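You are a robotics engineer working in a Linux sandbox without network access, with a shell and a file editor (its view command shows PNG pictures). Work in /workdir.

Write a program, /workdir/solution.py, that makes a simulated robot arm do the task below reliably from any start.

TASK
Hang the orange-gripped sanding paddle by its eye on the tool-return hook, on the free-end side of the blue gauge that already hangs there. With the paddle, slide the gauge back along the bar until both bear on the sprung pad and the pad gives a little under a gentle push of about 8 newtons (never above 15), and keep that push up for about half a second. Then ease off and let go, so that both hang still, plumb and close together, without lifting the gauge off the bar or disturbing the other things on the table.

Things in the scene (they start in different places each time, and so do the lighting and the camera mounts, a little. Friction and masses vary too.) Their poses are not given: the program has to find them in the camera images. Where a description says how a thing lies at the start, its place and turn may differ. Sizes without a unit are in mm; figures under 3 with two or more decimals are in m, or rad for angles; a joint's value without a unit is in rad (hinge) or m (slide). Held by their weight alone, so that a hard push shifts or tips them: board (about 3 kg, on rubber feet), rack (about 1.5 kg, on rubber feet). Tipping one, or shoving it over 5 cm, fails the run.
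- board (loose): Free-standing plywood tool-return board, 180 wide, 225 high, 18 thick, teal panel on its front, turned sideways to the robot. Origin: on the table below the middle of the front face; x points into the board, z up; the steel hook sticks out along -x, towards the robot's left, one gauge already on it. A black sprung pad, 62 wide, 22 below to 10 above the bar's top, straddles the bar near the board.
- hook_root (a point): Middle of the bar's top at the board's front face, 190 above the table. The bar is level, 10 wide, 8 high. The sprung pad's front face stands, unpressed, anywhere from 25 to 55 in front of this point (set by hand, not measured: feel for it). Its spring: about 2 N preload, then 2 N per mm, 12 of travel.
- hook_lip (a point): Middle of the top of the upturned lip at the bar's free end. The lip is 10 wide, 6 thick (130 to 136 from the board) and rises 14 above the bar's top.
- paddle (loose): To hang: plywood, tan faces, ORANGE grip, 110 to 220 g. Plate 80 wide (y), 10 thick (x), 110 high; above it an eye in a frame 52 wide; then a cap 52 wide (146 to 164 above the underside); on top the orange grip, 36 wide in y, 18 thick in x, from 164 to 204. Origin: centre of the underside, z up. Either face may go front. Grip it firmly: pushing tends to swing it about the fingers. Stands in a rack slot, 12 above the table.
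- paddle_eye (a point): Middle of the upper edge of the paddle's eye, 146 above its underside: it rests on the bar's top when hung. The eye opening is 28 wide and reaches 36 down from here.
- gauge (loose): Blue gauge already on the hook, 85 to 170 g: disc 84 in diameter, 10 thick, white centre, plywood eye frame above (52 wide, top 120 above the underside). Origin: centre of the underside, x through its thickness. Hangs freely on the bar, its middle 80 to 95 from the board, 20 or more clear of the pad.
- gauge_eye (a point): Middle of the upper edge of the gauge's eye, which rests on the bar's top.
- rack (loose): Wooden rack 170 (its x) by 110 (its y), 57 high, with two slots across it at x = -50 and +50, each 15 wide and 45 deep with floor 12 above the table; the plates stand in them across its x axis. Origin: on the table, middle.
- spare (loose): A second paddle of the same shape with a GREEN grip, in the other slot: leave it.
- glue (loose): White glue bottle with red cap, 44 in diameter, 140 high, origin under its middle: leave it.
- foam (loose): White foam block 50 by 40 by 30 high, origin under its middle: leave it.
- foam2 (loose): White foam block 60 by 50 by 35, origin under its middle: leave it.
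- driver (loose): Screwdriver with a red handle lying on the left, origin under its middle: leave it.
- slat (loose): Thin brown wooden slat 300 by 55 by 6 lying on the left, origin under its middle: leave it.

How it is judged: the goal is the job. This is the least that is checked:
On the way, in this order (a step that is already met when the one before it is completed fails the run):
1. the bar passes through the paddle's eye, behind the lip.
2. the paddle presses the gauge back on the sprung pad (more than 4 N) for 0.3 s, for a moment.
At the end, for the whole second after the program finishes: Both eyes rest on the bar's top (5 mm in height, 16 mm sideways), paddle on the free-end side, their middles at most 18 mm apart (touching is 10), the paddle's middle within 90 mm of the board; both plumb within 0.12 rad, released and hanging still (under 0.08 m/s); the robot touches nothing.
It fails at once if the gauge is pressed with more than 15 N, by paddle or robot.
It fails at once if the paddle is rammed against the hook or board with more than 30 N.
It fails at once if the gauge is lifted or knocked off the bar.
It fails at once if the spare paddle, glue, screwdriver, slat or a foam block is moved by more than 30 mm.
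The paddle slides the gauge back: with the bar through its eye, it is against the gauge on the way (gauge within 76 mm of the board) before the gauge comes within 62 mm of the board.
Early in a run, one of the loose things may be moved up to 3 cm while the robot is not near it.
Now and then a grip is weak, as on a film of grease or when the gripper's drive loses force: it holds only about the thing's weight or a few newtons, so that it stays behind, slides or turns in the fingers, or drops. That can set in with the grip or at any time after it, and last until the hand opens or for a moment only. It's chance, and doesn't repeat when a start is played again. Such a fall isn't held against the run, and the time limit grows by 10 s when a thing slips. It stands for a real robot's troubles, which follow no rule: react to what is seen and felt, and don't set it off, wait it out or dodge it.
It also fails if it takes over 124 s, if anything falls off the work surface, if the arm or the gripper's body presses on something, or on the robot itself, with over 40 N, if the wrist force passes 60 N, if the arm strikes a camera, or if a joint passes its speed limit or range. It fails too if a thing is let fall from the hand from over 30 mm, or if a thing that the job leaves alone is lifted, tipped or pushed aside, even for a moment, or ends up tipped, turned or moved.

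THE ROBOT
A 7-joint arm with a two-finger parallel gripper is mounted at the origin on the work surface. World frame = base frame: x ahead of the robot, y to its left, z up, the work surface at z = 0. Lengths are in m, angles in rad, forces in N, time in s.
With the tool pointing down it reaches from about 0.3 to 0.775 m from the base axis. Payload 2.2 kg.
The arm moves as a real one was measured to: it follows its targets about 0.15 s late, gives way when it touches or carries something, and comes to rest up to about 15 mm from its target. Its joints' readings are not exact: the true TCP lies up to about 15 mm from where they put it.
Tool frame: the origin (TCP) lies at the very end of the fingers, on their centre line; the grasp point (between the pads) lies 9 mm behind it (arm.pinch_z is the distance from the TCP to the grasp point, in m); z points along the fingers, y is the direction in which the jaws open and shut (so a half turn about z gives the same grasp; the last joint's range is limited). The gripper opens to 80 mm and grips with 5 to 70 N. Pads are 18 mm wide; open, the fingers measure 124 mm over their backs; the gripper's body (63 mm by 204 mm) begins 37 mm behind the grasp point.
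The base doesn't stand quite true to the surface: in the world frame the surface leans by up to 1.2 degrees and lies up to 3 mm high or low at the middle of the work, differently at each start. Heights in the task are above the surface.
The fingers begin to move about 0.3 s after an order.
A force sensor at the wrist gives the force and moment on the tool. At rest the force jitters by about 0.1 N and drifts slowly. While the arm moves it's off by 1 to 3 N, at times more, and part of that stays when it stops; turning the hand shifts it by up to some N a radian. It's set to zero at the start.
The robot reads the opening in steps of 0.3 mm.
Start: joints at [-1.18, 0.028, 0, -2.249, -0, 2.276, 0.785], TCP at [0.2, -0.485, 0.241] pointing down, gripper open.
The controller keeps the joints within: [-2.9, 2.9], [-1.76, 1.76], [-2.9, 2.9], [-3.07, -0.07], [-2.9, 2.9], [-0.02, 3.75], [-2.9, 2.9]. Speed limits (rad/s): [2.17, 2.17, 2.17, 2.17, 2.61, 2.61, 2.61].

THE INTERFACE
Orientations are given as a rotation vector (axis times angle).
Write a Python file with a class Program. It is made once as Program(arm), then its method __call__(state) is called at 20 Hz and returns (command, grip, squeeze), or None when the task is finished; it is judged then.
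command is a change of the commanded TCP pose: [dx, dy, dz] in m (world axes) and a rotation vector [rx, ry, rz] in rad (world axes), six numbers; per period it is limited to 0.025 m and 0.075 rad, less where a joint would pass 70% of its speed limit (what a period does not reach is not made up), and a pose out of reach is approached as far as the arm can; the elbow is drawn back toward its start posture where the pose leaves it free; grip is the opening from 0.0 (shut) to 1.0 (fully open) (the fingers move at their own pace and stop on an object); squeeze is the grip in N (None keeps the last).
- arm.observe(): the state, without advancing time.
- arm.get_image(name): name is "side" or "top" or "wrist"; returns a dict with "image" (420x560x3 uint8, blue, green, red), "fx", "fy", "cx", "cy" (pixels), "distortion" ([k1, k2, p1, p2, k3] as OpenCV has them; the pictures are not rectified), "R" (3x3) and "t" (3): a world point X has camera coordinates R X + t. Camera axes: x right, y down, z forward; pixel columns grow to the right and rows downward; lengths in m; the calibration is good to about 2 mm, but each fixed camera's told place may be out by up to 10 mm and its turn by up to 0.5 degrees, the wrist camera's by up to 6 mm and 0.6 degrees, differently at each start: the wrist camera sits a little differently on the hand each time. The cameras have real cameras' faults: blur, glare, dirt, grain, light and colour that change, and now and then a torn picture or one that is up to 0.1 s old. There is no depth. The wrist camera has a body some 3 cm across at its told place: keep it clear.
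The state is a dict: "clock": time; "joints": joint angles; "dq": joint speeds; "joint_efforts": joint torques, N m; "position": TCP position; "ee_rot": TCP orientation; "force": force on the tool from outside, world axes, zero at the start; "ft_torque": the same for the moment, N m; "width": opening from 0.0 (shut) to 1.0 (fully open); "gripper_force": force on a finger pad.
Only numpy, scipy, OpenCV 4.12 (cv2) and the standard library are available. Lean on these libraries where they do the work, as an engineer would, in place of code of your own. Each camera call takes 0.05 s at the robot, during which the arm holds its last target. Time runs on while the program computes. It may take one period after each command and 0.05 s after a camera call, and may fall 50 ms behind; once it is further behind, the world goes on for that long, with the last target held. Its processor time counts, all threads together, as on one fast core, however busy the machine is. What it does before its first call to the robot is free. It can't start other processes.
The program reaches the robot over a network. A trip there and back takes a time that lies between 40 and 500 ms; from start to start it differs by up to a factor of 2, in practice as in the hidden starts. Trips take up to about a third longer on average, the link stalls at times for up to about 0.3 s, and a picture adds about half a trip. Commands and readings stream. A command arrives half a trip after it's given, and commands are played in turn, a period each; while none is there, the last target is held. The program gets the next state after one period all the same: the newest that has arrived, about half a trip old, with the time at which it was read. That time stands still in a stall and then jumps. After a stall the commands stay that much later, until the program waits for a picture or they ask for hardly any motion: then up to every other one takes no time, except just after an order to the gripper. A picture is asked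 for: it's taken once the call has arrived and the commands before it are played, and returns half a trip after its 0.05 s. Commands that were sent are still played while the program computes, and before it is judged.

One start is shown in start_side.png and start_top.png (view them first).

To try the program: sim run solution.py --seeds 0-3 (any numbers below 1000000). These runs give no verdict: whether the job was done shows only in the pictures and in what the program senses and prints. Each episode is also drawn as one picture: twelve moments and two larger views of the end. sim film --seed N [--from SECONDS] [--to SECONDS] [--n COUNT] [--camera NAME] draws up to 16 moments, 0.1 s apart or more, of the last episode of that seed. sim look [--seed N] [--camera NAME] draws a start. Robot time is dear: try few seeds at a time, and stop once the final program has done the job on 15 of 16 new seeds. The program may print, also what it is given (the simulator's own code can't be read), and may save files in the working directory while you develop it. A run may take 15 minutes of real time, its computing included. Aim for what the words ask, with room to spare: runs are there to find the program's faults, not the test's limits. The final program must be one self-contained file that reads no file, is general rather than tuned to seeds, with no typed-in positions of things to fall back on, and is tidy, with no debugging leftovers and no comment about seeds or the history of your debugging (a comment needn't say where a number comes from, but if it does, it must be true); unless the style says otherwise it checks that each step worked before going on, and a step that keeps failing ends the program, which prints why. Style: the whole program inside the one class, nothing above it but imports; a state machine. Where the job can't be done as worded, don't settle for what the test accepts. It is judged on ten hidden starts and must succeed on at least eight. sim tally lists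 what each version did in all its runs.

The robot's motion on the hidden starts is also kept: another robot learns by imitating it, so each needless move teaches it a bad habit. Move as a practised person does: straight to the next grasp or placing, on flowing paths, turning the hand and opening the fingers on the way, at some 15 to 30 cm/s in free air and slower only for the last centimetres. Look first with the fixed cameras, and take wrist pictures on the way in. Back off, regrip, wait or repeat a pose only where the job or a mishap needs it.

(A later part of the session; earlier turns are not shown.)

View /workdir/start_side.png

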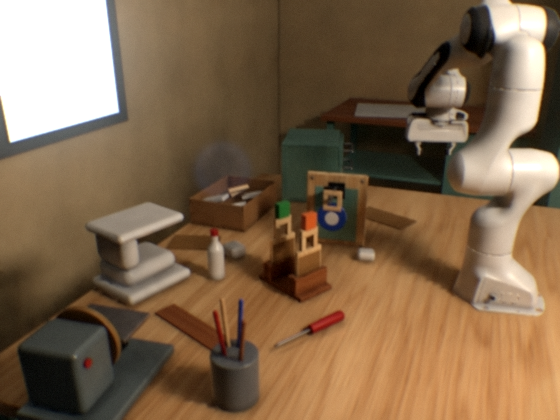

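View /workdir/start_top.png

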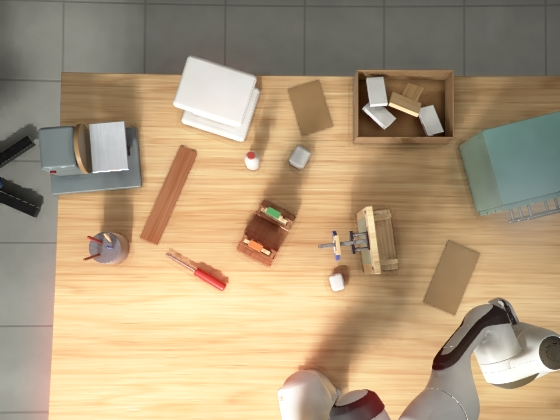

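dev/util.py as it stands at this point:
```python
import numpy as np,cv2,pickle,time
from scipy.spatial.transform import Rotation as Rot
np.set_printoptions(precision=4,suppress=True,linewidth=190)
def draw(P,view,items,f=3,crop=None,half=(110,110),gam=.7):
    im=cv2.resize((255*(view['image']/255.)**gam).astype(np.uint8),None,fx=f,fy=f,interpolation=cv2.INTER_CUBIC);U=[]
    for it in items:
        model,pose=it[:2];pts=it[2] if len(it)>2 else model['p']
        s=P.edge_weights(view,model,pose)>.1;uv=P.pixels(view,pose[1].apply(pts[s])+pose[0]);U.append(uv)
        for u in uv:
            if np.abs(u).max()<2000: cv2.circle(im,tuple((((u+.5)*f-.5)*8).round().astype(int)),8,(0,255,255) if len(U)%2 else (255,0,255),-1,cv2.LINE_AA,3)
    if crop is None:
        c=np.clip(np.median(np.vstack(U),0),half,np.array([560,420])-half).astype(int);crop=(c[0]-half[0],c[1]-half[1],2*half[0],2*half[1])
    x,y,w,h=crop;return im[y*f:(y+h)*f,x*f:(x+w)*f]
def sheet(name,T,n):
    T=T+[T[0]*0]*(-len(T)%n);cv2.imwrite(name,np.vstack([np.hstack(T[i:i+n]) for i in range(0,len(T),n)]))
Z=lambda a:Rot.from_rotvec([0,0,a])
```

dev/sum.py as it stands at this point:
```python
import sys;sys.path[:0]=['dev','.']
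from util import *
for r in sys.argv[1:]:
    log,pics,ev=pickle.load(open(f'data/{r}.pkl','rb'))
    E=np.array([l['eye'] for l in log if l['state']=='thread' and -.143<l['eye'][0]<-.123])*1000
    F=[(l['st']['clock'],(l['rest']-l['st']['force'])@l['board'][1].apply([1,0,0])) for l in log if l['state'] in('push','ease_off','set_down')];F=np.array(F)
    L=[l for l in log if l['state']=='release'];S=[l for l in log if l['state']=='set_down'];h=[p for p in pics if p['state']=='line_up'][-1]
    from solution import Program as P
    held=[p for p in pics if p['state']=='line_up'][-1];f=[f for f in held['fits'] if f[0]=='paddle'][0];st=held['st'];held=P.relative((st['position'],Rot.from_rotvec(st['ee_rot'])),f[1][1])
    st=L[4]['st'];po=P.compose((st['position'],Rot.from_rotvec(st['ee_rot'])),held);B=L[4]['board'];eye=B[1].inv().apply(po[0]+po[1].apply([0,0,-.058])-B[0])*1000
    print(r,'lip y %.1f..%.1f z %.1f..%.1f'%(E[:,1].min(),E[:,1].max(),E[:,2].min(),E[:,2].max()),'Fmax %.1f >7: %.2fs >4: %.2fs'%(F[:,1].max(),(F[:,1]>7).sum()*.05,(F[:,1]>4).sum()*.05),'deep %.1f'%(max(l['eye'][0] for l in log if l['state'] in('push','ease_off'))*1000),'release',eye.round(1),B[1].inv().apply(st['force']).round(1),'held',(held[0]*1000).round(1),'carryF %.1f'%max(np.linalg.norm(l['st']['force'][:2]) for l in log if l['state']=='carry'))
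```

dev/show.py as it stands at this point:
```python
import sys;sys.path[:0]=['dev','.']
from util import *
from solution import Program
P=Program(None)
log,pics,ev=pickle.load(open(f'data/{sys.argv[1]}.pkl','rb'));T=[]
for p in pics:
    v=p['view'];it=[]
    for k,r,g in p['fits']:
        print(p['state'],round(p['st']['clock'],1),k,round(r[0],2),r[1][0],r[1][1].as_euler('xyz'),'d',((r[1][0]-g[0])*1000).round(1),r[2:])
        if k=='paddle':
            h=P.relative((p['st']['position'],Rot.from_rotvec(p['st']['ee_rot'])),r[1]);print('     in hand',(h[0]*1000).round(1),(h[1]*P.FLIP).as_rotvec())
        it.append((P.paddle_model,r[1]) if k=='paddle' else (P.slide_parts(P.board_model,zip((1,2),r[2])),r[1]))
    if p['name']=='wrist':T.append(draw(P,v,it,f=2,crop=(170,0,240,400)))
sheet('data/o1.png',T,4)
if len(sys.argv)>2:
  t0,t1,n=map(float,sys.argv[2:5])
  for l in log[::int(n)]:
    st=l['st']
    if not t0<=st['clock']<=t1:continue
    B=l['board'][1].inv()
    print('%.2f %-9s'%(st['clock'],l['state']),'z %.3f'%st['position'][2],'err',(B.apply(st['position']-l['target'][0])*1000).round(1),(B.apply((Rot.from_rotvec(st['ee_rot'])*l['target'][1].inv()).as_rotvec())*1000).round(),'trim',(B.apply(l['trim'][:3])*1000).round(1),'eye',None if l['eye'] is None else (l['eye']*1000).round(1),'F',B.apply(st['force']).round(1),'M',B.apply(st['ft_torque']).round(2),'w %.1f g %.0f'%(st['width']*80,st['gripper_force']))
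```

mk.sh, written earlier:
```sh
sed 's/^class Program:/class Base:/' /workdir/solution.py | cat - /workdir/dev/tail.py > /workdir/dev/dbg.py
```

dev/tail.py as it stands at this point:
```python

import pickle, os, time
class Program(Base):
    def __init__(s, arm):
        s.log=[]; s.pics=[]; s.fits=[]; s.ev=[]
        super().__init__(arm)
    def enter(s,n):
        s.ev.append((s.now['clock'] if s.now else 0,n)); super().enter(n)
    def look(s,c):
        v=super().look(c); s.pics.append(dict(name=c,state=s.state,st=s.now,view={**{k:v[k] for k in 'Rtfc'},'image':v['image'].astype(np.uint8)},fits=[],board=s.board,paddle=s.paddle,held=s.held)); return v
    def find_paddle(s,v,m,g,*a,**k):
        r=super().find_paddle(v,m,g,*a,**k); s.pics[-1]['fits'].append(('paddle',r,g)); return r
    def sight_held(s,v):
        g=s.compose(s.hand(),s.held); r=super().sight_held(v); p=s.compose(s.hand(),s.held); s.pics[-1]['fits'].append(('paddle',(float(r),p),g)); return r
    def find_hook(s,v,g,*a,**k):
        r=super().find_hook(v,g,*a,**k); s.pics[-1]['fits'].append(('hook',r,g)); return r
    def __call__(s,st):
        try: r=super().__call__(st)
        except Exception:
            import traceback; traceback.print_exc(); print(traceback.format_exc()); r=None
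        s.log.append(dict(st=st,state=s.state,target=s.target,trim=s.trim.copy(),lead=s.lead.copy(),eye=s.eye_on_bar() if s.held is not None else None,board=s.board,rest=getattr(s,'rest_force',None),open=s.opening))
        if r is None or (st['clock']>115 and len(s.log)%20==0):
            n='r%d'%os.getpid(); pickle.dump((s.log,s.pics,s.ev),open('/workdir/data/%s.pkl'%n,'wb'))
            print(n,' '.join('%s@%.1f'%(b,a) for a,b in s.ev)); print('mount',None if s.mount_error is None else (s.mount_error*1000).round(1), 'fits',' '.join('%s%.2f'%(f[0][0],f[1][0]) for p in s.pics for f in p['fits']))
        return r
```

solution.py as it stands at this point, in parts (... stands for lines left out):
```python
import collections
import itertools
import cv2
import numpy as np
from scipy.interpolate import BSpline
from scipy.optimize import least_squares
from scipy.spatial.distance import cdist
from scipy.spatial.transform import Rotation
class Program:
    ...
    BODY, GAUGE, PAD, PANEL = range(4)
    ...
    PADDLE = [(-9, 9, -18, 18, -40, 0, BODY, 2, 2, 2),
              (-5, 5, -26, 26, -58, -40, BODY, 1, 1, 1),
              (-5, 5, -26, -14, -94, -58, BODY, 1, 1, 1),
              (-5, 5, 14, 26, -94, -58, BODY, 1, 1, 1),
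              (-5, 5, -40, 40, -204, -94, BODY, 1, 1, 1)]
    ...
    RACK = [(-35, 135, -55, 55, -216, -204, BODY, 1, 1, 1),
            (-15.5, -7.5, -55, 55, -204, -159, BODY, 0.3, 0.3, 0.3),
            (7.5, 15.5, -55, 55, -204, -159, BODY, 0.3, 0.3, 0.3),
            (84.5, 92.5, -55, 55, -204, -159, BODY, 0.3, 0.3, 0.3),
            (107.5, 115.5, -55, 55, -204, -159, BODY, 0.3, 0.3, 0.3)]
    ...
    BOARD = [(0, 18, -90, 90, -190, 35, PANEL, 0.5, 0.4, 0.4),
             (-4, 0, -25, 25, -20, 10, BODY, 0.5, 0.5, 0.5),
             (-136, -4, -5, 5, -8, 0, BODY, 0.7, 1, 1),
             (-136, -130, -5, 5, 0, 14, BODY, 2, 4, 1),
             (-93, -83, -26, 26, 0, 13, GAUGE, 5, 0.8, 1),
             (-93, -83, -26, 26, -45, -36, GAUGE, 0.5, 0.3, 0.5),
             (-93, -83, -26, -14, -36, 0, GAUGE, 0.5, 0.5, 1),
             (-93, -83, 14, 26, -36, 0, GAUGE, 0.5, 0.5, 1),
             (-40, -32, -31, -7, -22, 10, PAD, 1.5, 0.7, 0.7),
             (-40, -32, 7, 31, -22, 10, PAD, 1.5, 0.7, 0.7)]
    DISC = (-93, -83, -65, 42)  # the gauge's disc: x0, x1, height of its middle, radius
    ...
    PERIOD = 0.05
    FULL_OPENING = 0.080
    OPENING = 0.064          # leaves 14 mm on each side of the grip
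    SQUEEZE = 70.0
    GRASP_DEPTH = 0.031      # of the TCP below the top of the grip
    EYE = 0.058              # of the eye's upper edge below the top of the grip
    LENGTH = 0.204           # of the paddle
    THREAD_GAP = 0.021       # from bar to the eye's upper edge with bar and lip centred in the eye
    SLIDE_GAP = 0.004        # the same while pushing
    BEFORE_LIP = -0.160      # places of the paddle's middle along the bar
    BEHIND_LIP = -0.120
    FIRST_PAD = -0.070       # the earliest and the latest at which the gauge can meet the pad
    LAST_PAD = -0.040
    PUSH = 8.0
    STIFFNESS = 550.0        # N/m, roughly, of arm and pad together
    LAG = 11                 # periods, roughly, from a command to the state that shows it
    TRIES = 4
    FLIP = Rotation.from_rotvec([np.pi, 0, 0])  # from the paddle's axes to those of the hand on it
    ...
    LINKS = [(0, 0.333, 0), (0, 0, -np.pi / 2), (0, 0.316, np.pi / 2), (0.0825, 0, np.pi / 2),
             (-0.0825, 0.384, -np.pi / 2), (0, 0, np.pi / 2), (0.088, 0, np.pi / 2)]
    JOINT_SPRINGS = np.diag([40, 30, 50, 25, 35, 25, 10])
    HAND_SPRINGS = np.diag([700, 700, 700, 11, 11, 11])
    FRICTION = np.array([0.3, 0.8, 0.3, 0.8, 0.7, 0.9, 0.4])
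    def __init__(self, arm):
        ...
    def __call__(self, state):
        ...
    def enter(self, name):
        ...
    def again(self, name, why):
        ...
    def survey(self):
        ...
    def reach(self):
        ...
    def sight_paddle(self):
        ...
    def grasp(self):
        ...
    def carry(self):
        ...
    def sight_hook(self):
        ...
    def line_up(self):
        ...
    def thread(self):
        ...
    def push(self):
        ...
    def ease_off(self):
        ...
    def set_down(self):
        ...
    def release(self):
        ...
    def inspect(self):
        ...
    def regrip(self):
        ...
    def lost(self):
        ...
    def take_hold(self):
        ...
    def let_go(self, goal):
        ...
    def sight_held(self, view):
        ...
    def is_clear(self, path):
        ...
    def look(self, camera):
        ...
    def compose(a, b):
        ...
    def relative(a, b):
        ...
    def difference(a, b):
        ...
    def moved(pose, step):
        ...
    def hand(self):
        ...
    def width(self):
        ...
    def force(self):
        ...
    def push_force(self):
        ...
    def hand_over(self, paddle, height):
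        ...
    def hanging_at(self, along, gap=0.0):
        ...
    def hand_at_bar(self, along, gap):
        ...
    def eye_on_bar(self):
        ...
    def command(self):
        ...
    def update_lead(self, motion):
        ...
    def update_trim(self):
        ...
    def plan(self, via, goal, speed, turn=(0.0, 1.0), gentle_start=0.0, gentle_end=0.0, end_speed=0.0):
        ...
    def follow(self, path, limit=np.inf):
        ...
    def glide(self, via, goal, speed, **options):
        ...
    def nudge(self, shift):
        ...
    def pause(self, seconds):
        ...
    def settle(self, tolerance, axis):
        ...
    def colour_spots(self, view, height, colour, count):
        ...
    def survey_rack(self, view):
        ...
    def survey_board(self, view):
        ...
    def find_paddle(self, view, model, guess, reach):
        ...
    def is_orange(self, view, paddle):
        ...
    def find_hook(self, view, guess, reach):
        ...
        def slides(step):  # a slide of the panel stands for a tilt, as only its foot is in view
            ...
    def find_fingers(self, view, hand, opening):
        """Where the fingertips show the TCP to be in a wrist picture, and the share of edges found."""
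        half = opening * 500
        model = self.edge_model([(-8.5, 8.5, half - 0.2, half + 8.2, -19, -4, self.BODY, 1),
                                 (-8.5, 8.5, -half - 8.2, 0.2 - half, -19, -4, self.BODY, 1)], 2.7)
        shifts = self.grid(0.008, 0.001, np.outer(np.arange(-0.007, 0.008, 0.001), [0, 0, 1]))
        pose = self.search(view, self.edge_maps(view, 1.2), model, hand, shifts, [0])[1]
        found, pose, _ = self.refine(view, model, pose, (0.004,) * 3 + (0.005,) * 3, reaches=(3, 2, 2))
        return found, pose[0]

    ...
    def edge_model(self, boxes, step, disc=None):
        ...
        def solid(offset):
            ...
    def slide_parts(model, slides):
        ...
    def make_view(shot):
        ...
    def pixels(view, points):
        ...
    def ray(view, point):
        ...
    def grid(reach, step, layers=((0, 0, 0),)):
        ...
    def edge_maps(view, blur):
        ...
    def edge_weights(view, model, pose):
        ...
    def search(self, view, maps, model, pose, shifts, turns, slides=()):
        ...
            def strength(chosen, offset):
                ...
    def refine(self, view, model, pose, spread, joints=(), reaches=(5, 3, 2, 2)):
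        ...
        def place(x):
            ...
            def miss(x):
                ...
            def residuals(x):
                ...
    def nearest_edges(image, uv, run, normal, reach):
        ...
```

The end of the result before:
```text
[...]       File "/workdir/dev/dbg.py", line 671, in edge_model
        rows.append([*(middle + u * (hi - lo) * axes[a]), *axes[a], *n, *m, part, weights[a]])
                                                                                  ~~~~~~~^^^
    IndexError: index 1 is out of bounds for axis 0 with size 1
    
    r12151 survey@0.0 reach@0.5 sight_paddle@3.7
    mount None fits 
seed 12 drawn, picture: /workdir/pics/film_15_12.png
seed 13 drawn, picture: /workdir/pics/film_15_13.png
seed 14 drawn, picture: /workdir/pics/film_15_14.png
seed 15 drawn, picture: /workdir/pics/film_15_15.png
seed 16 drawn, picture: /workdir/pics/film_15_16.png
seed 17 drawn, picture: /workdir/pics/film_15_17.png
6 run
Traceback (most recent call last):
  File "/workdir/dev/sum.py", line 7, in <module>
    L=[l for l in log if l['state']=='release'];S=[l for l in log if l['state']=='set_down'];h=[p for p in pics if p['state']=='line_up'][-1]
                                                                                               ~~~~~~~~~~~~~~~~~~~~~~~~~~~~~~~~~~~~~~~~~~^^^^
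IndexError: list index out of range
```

```bash
cd /workdir; sed -i 's/-19, -4, self.BODY, 1)/-19, -4, self.BODY, 1, 1, 1)/' solution.py; sed -i 's/traceback.print_exc(); print(traceback.format_exc())/print(traceback.format_exc()[-600:])/' dev/tail.py; wc -l solution.py; grep -n "    def " solution.py | awk '{print $3}' | cut -d'(' -f1 | sort | uniq -d
cat > dev/replay.py <<'E'
# crude offline run-through: ideal arm, recorded pictures; only catches programming errors
import sys;sys.path[:0]=['dev','.']
from util import *
from solution import Program
log,pics,ev=pickle.load(open('data/r8185.pkl','rb'))
class Arm:
    pinch_z=.0088;k=0
    def get_image(s,n):
        p=pics[min(s.k,len(pics)-1)];s.k+=1;v=p['view'];s.at=p['st'];return dict(image=v['image'],R=v['R'],t=v['t'],fx=v['f'][0],fy=v['f'][1],cx=v['c'][0],cy=v['c'][1],distortion=np.zeros(5))
    def observe(s): return dict(s.at,clock=st['clock'])
P=Program(Arm());st=dict(log[0]['st']);last=None
for i in range(2500):
    t=time.process_time();r=P(st);t=time.process_time()-t
    if P.state!=last or t>.04:print(i/20,P.state,round(t,2));last=P.state
    if r is None:break
    F=np.zeros(3)
    if P.held is not None and P.state in('push','ease_off'):F=-P.board[1].apply([1,0,0])*max(0,P.eye_on_bar()[0]+.066)*600
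    st=dict(st,clock=i/20,position=P.target[0],ee_rot=P.target[1].as_rotvec(),width=max(r[1],.45),gripper_force=70.,force=F)
E
OMP_NUM_THREADS=1 python3 dev/replay.py && sh dev/mk.sh && sim run dev/dbg.py --seeds 12-15 > data/out; cat data/out; python3 dev/sum.py $(grep -o '^ *r[0-9]\+' data/out)
```

```text
854 solution.py
0.0 survey 0.34
0.05 reach 0.0
2.95 sight_paddle 0.0
3.2 grasp 0.2
4.3 carry 0.0
6.6 sight_hook 0.0
6.9 sight_hook 0.53
8.0 line_up 0.0
8.25 line_up 0.27
8.45 thread 0.0
10.55 push 0.0
13.1 s: pushed with 7.5 N.
13.1 ease_off 0.0
13.3 set_down 0.0
14.8 release 0.0
15.7 inspect 0.0
15.9 s: the paddle hangs 69 mm from the board, -1 mm sideways, -4 mm high, 0.03 rad off plumb.
15.9 s: paddle and gauge are not home yet.
15.95 regrip 0.11
17.75 push 0.0
19.9 s: pushed with 7.5 N.
19.9 ease_off 0.0
20.1 set_down 0.0
21.6 release 0.0
22.45 inspect 0.0
22.6 s: the paddle hangs 69 mm from the board, -1 mm sideways, -4 mm high, 0.03 rad off plumb.
22.6 s: paddle and gauge are not home yet.
22.7 regrip 0.11
24.5 push 0.0
26.6 s: pushed with 7.5 N.
26.65 ease_off 0.0
26.85 set_down 0.0
28.35 release 0.0
29.2 inspect 0.0
29.4 s: the paddle hangs 69 mm from the board, -1 mm sideways, -4 mm high, 0.03 rad off plumb.
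29.4 s: paddle and gauge are not home yet.
29.45 regrip 0.11
31.25 push 0.0
33.4 s: pushed with 7.5 N.
33.4 ease_off 0.0
33.6 set_down 0.0
35.1 release 0.0
35.95 inspect 0.0
36.1 s: the paddle hangs 69 mm from the board, -1 mm sideways, -4 mm high, 0.03 rad off plumb.
Giving up: paddle and gauge are not home yet, 4 times.
36.2 None 0.11
seed 12: ran (22.02 s, 1.0 s of it while the program computed)
  peaks (forces smoothed over 0.04 s; joint_speed as a share of its limit): {'wrist_N': 8.35, 'joint_speed': 0.42}
  printed:
    16.9 s: pushed with 7.8 N.
    20.5 s: the paddle hangs 60 mm from the board, -2 mm sideways, -3 mm high, 0.01 rad off plumb.
    Done.
    r15491 survey@0.0 reach@0.5 sight_paddle@3.9 grasp@4.6 carry@6.6 sight_hook@9.1 line_up@11.2 thread@11.8 push@14.0 ease_off@16.9 set_down@17.7 release@18.4 inspect@19.9 None@20.5
    mount [ 1.  -1.1 -2. ] fits p0.80 p1.00 h0.88 h0.73 p1.00 p0.82
seed 13: ran (22.15 s, 1.0 s of it while the program computed)
  peaks (forces smoothed over 0.04 s; joint_speed as a share of its limit): {'wrist_N': 7.92, 'joint_speed': 0.36}
  printed:
    16.7 s: pushed with 7.6 N.
    20.6 s: the paddle hangs 67 mm from the board, +1 mm sideways, -3 mm high, 0.02 rad off plumb.
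    Done.
    r15489 survey@0.0 reach@0.6 sight_paddle@3.5 grasp@4.3 carry@6.6 sight_hook@8.8 line_up@11.1 thread@11.8 push@14.2 ease_off@16.7 set_down@17.5 release@18.4 inspect@19.9 None@20.6
    mount [-0.4  2.4 -2.2] fits p0.88 p1.00 h0.71 h0.73 p1.00 p0.83
seed 14: ran (23.81 s, 1.04 s of it while the program computed)
  peaks (forces smoothed over 0.04 s; joint_speed as a share of its limit): {'wrist_N': 8.22, 'joint_speed': 0.41}
  printed:
    18.7 s: pushed with 7.7 N.
    22.3 s: the paddle hangs 55 mm from the board, +2 mm sideways, -7 mm high, 0.04 rad off plumb.
    Done.
    r15490 survey@0.0 reach@0.6 sight_paddle@4.2 grasp@4.9 carry@7.1 sight_hook@10.0 line_up@12.1 thread@12.8 push@15.2 ease_off@18.7 set_down@19.5 release@20.1 inspect@21.6 None@22.3
    mount [-3.7  0.4 -0.2] fits p0.87 p1.00 h0.79 h0.76 p1.00 p0.83
seed 15: ran (23.2 s, 1.06 s of it while the program computed)
  peaks (forces smoothed over 0.04 s; joint_speed as a share of its limit): {'wrist_N': 7.55, 'joint_speed': 0.45}
  printed:
    17.9 s: pushed with 7.6 N.
    21.7 s: the paddle hangs 55 mm from the board, +0 mm sideways, -6 mm high, 0.04 rad off plumb.
    Done.
    r15488 survey@0.0 reach@0.5 sight_paddle@3.9 grasp@4.5 carry@6.6 sight_hook@9.0 line_up@11.2 thread@11.8 push@14.2 ease_off@17.9 set_down@18.5 release@19.6 inspect@21.1 None@21.7
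    mount [ 0.1 -6.6 -2.2] fits p0.87 p1.00 h0.79 h0.82 p1.00 p0.85
seed 12 drawn, picture: /workdir/pics/film_19_12.png
seed 13 drawn, picture: /workdir/pics/film_19_13.png
seed 14 drawn, picture: /workdir/pics/film_19_14.png
seed 15 drawn, picture: /workdir/pics/film_19_15.png
4 run
r15491 lip y 1.0..1.8 z 21.3..22.3 Fmax 8.0 >7: 0.70s >4: 1.70s deep -56.7 release [-61.2  -0.7   0.6] [-1.  -0.3 -0.5] held [  2.4   2.  -36.9] carryF 1.6
r15489 lip y -0.9..-0.1 z 21.9..22.2 Fmax 8.0 >7: 0.85s >4: 1.80s deep -63.7 release [-68.    2.8  -0.7] [-2.5 -0.3  2.2] held [  1.4   1.  -34.8] carryF 2.4
r15490 lip y -2.3..-0.5 z 22.0..23.3 Fmax 7.9 >7: 0.75s >4: 1.85s deep -49.2 release [-53.3   2.5  -1.1] [-2.9 -0.8  0.7] held [  2.    2.4 -35.4] carryF 2.2
r15488 lip y 0.9..1.2 z 21.0..21.3 Fmax 7.9 >7: 0.55s >4: 1.65s deep -48.2 release [-51.7  -0.5  -0.5] [-3.3 -0.9  2.6] held [  2.9   2.1 -36.1] carryF 1.8
```

```bash
cd /workdir; python3 dev/show.py r15490 17.5 21.5 2 | cut -c1-200; python3 -c "
import cv2,numpy as np
T=[cv2.resize(cv2.imread(f'pics/film_19_{s}.png')[675:1125,170:470],None,fx=1.5,fy=1.5) for s in (12,13,14,15)]
cv2.imwrite('data/o2.png',np.hstack(T))"; sim film --seed 15 --from 4.5 --to 15 --n 12 --camera side
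```

View /workdir/data/o2.png

```text
sight_paddle 4.9 paddle 0.87 [0.6099 0.2936 0.221 ] [-0.0222 -0.029   0.1914] d [  6.1 -18.1   5. ] ()
     in hand [-1.7 19.4 59.8] [-0.0133  0.0208  0.0257]
sight_hook 10.7 paddle 1.0 [ 0.498  -0.0771  0.3706] [ 0.0175  0.0049 -1.0743] d [-1.2 -1.7  0.8] ()
     in hand [  2.    1.8 -33.7] [ 0.0316 -0.0129 -0.0115]
sight_hook 10.7 hook 0.79 [ 0.5844 -0.2603  0.202 ] [ 0.0111 -0.0351 -1.0947] d [ -2.6 -20.7  12. ] (array([ 0.0015, -0.002 ]),)
line_up 12.8 hook 0.76 [ 0.5852 -0.256   0.2036] [-0.0009 -0.0369 -1.0941] d [0.8 4.2 1.6] (array([0.0034, 0.0017]),)
line_up 12.8 paddle 1.0 [ 0.5085 -0.1168  0.2756] [ 0.008  -0.0388 -1.1042] d [-0.5 -0.1  1.7] ()
     in hand [  2.    2.4 -35.4] [ 0.0314 -0.0101 -0.0002]
inspect 22.3 paddle 0.83 [ 0.5582 -0.2047  0.2518] [ 0.0462 -0.0488 -1.115 ] d [-0.8  2.3 -6.8] ()
     in hand [-2.9 -2.9 50.5] [0.0405 0.0014 0.0207]
17.56 push      z 0.227 err [-8.7  0.   0.2] [-3.  9.  3.] trim [-0.2  1.8 -0.4] eye [-51.8  -0.    4.2] F [-4.6 -0.3 -1. ] M [0.01 1.1  0.04] w 35.3 g 70
17.67 push      z 0.227 err [-8.5  0.   0.3] [-3. 11.  3.] trim [-0.2  1.8 -0.4] eye [-51.3  -0.    4.2] F [-5.4 -0.3 -0.9] M [-0.01  1.27  0.05] w 35.3 g 70
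17.77 push      z 0.227 err [-8.2  0.   0.3] [-4. 13.  4.] trim [-0.2  1.8 -0.4] eye [-50.8  -0.    4.3] F [-6.4 -0.4 -0.8] M [-0.02  1.4   0.05] w 35.3 g 70
17.88 push      z 0.227 err [-7.9  0.   0.3] [-4. 15.  4.] trim [-0.2  1.8 -0.4] eye [-50.4  -0.    4.3] F [-6.7 -0.7 -0.5] M [-0.03  1.55  0.04] w 35.3 g 70
17.97 push      z 0.228 err [-8.3  0.1  0.4] [-5. 17.  4.] trim [-0.2  1.8 -0.4] eye [-50.2  -0.    4.3] F [-6.9 -0.5 -0.5] M [-0.02  1.61  0.03] w 35.3 g 70
18.07 push      z 0.228 err [-8.8  0.1  0.4] [-5. 18.  4.] trim [-0.2  1.8 -0.4] eye [-50.1  -0.1   4.4] F [-7.  -0.5 -0.5] M [-0.05  1.66  0.02] w 35.3 g 70
18.16 push      z 0.228 err [-9.2  0.1  0.4] [-5. 18.  4.] trim [-0.2  1.8 -0.4] eye [-50.   -0.1   4.4] F [-7.1 -0.6 -0.5] M [-0.06  1.67  0.03] w 35.3 g 70
18.27 push      z 0.228 err [-9.5  0.1  0.4] [-5. 19.  4.] trim [-0.2  1.8 -0.4] eye [-50.   -0.1   4.4] F [-7.2 -0.7 -0.5] M [-0.05  1.68  0.02] w 35.3 g 70
18.37 push      z 0.228 err [-9.6  0.1  0.4] [-5. 19.  3.] trim [-0.2  1.8 -0.4] eye [-49.9  -0.1   4.4] F [-7.3 -0.7 -0.6] M [-0.05  1.71  0.01] w 35.3 g 70
18.47 push      z 0.228 err [-9.3  0.1  0.4] [-5. 20.  4.] trim [-0.2  1.8 -0.4] eye [-49.7  -0.1   4.4] F [-7.5 -0.5 -0.5] M [-0.05  1.81  0.03] w 35.3 g 70
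18.56 push      z 0.228 err [-9.1  0.1  0.4] [-6. 20.  4.] trim [-0.2  1.8 -0.4] eye [-49.5  -0.1   4.4] F [-8.  -0.5 -0.4] M [-0.05  1.87  0.02] w 35.3 g 70
18.66 ease_off  z 0.228 err [-7.4  0.1  0.4] [-6. 21.  4.] trim [-0.2  1.8 -0.4] eye [-49.3  -0.1   4.4] F [-8.2 -0.6 -0.3] M [-0.05  1.92  0.01] w 35.3 g 70
18.77 ease_off  z 0.228 err [-4.3  0.1  0.4] [-6. 22.  4.] trim [-0.2  1.8 -0.4] eye [-49.3  -0.1   4.4] F [-8.3 -0.7 -0.1] M [-0.08  1.94  0.01] w 35.3 g 70
18.87 ease_off  z 0.228 err [-1.3  0.1  0.5] [-6. 22.  4.] trim [-0.2  1.8 -0.4] eye [-49.3  -0.1   4.4] F [-8.2 -0.7 -0.2] M [-0.06  1.94  0.03] w 35.3 g 70
18.97 ease_off  z 0.228 err [1.7 0.1 0.4] [-6. 22.  4.] trim [-0.2  1.8 -0.4] eye [-49.3  -0.1   4.4] F [-8.  -0.7 -0.3] M [-0.07  1.92  0.02] w 35.3 g 70
19.07 ease_off  z 0.228 err [3.4 0.1 0.4] [-6. 23.  4.] trim [-0.2  1.8 -0.4] eye [-49.3  -0.    4.4] F [-7.9 -0.9 -0.2] M [-0.13  1.88  0.02] w 35.3 g 70
19.17 ease_off  z 0.228 err [3.4 0.2 0.3] [-7. 24.  4.] trim [-0.2  1.8 -0.4] eye [-49.9   0.1   4.3] F [-7.  -1.9  0.4] M [-0.38  1.68  0.01] w 35.3 g 69
19.27 ease_off  z 0.227 err [2.8 0.5 0.2] [-7. 25.  5.] trim [-0.2  1.8 -0.4] eye [-50.5   0.4   4.2] F [-5.9 -1.9 -0.5] M [-0.41  1.42 -0.02] w 35.3 g 69
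19.37 ease_off  z 0.227 err [2.4 1.1 0.2] [-8. 26.  7.] trim [-0.2  1.8 -0.4] eye [-51.3   0.9   4.1] F [-4.8 -1.9 -1.1] M [-0.37  1.16 -0.04] w 35.3 g 69
19.47 ease_off  z 0.227 err [ 2.3  1.7 -0. ] [-8. 26.  8.] trim [-0.2  1.8 -0.4] eye [-52.1   1.6   3.9] F [-3.8 -1.4 -1.4] M [-0.28  0.88 -0.08] w 35.3 g 69
19.57 set_down  z 0.227 err [1.8 2.1 0.6] [-7. 27.  9.] trim [-0.2  1.6 -0.4] eye [-52.6   1.9   3.9] F [-3.1 -1.2 -1.6] M [-0.21  0.73 -0.08] w 35.3 g 69
19.67 set_down  z 0.227 err [1.8 2.1 1.3] [-7. 27.  9.] trim [-0.2  1.3 -0.4] eye [-52.6   1.9   3.9] F [-3.2 -1.1 -1.7] M [-0.19  0.7  -0.06] w 35.3 g 69
19.77 set_down  z 0.227 err [1.8 2.1 2. ] [-7. 27.  9.] trim [-0.2  1.1 -0.4] eye [-52.6   2.    3.9] F [-3.1 -1.2 -1.7] M [-0.23  0.71 -0.06] w 35.3 g 69
19.87 set_down  z 0.227 err [1.7 2.2 2.6] [-8. 27. 10.] trim [-0.3  0.9 -0.4] eye [-52.7   2.    3.8] F [-2.8 -1.1 -1.6] M [-0.22  0.66 -0.07] w 35.3 g 69
19.97 set_down  z 0.227 err [1.3 2.2 3. ] [-8. 27. 10.] trim [-0.3  0.7 -0.3] eye [-53.1   2.    3.5] F [-2.1 -0.2 -1. ] M [ 0.03  0.48 -0.06] w 35.3 g 69
20.07 release   z 0.226 err [1.1 2.3 2.3] [-6. 25. 10.] trim [-0.3  0.6 -0.3] eye None F [-2.9  0.2 -0.8] M [ 0.01  0.6  -0.08] w 35.3 g 69
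20.17 release   z 0.223 err [1.  2.4 0.2] [-1. 21. 11.] trim [-0.3  0.6 -0.3] eye None F [-2.6  0.  -0.8] M [ 0.    0.61 -0.06] w 35.3 g 69
20.27 release   z 0.222 err [ 0.9  2.5 -1.2] [ 3. 17. 11.] trim [-0.3  0.6 -0.3] eye None F [-2.9 -0.8  0.7] M [-0.23  0.69 -0.05] w 35.3 g 69
20.37 release   z 0.222 err [ 0.9  2.4 -1.2] [ 6. 14. 11.] trim [-0.3  0.6 -0.3] eye None F [-3.  -0.4  0.9] M [-0.1   0.7  -0.07] w 35.3 g 69
20.47 release   z 0.222 err [ 0.7  2.3 -1.2] [ 9. 10. 11.] trim [-0.3  0.6 -0.3] eye None F [-2.8 -0.1  0.9] M [-0.04  0.67 -0.07] w 35.3 g 69
20.57 release   z 0.222 err [ 0.7  2.3 -1.2] [11.  8. 11.] trim [-0.3  0.6 -0.3] eye None F [-2.7 -0.   0.9] M [-0.01  0.66 -0.06] w 35.3 g 69
20.67 release   z 0.222 err [ 0.7  2.3 -1.2] [12.  8. 11.] trim [-0.3  0.6 -0.3] eye None F [-2.4 -0.3  1. ] M [-0.12  0.53 -0.04] w 35.9 g 13
20.77 release   z 0.222 err [ 2.1  2.3 -1.6] [15.  4. 10.] trim [-0.4  0.5 -0.2] eye None F [-0.2 -0.2 -0.2] M [ 0.04  0.05 -0.01] w 42.9 g 0
20.87 release   z 0.223 err [ 3.1  1.8 -6.9] [16.  2.  8.] trim [-0.7  0.3 -0.2] eye None F [-0.   0.   0.1] M [0.02 0.06 0.  ] w 52.8 g 0
20.97 release   z 0.223 err [  3.    1.9 -17.9] [13.  1.  7.] trim [-1.   0.1 -0.1] eye None F [-0.1  0.  -0.1] M [ 0.02  0.05 -0.01] w 61.7 g 0
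21.07 release   z 0.223 err [  2.4   2.3 -32.8] [ 5. -2.  8.] trim [-1.4 -0.  -0. ] eye None F [-0.1  0.1  0. ] M [0.   0.06 0.  ] w 63.6 g 0
21.18 release   z 0.223 err [  1.8   2.8 -47.7] [-4. -4.  8.] trim [-1.7 -0.2  0.1] eye None F [-0.1  0.   0. ] M [0.02 0.06 0.01] w 63.9 g 0
21.27 release   z 0.223 err [  1.4   3.2 -61.4] [-10.  -8.   8.] trim [-2.  -0.4  0.1] eye None F [-0.2 -0.2 -0.8] M [0.   0.07 0.01] w 63.9 g 0
21.37 release   z 0.228 err [  1.6   4.  -66.1] [ -9. -12.   8.] trim [-2.3 -0.7  0.1] eye None F [-0.3 -0.2 -1.2] M [ 0.02  0.07 -0.01] w 63.9 g 0
21.46 release   z 0.239 err [  2.1   4.3 -59.4] [ -7. -15.   8.] trim [-2.7 -1.   0.3] eye None F [-0.5  0.6 -1.5] M [0.03 0.07 0.  ] w 63.9 g 0
picture: /workdir/pics/part_0_15.png
```

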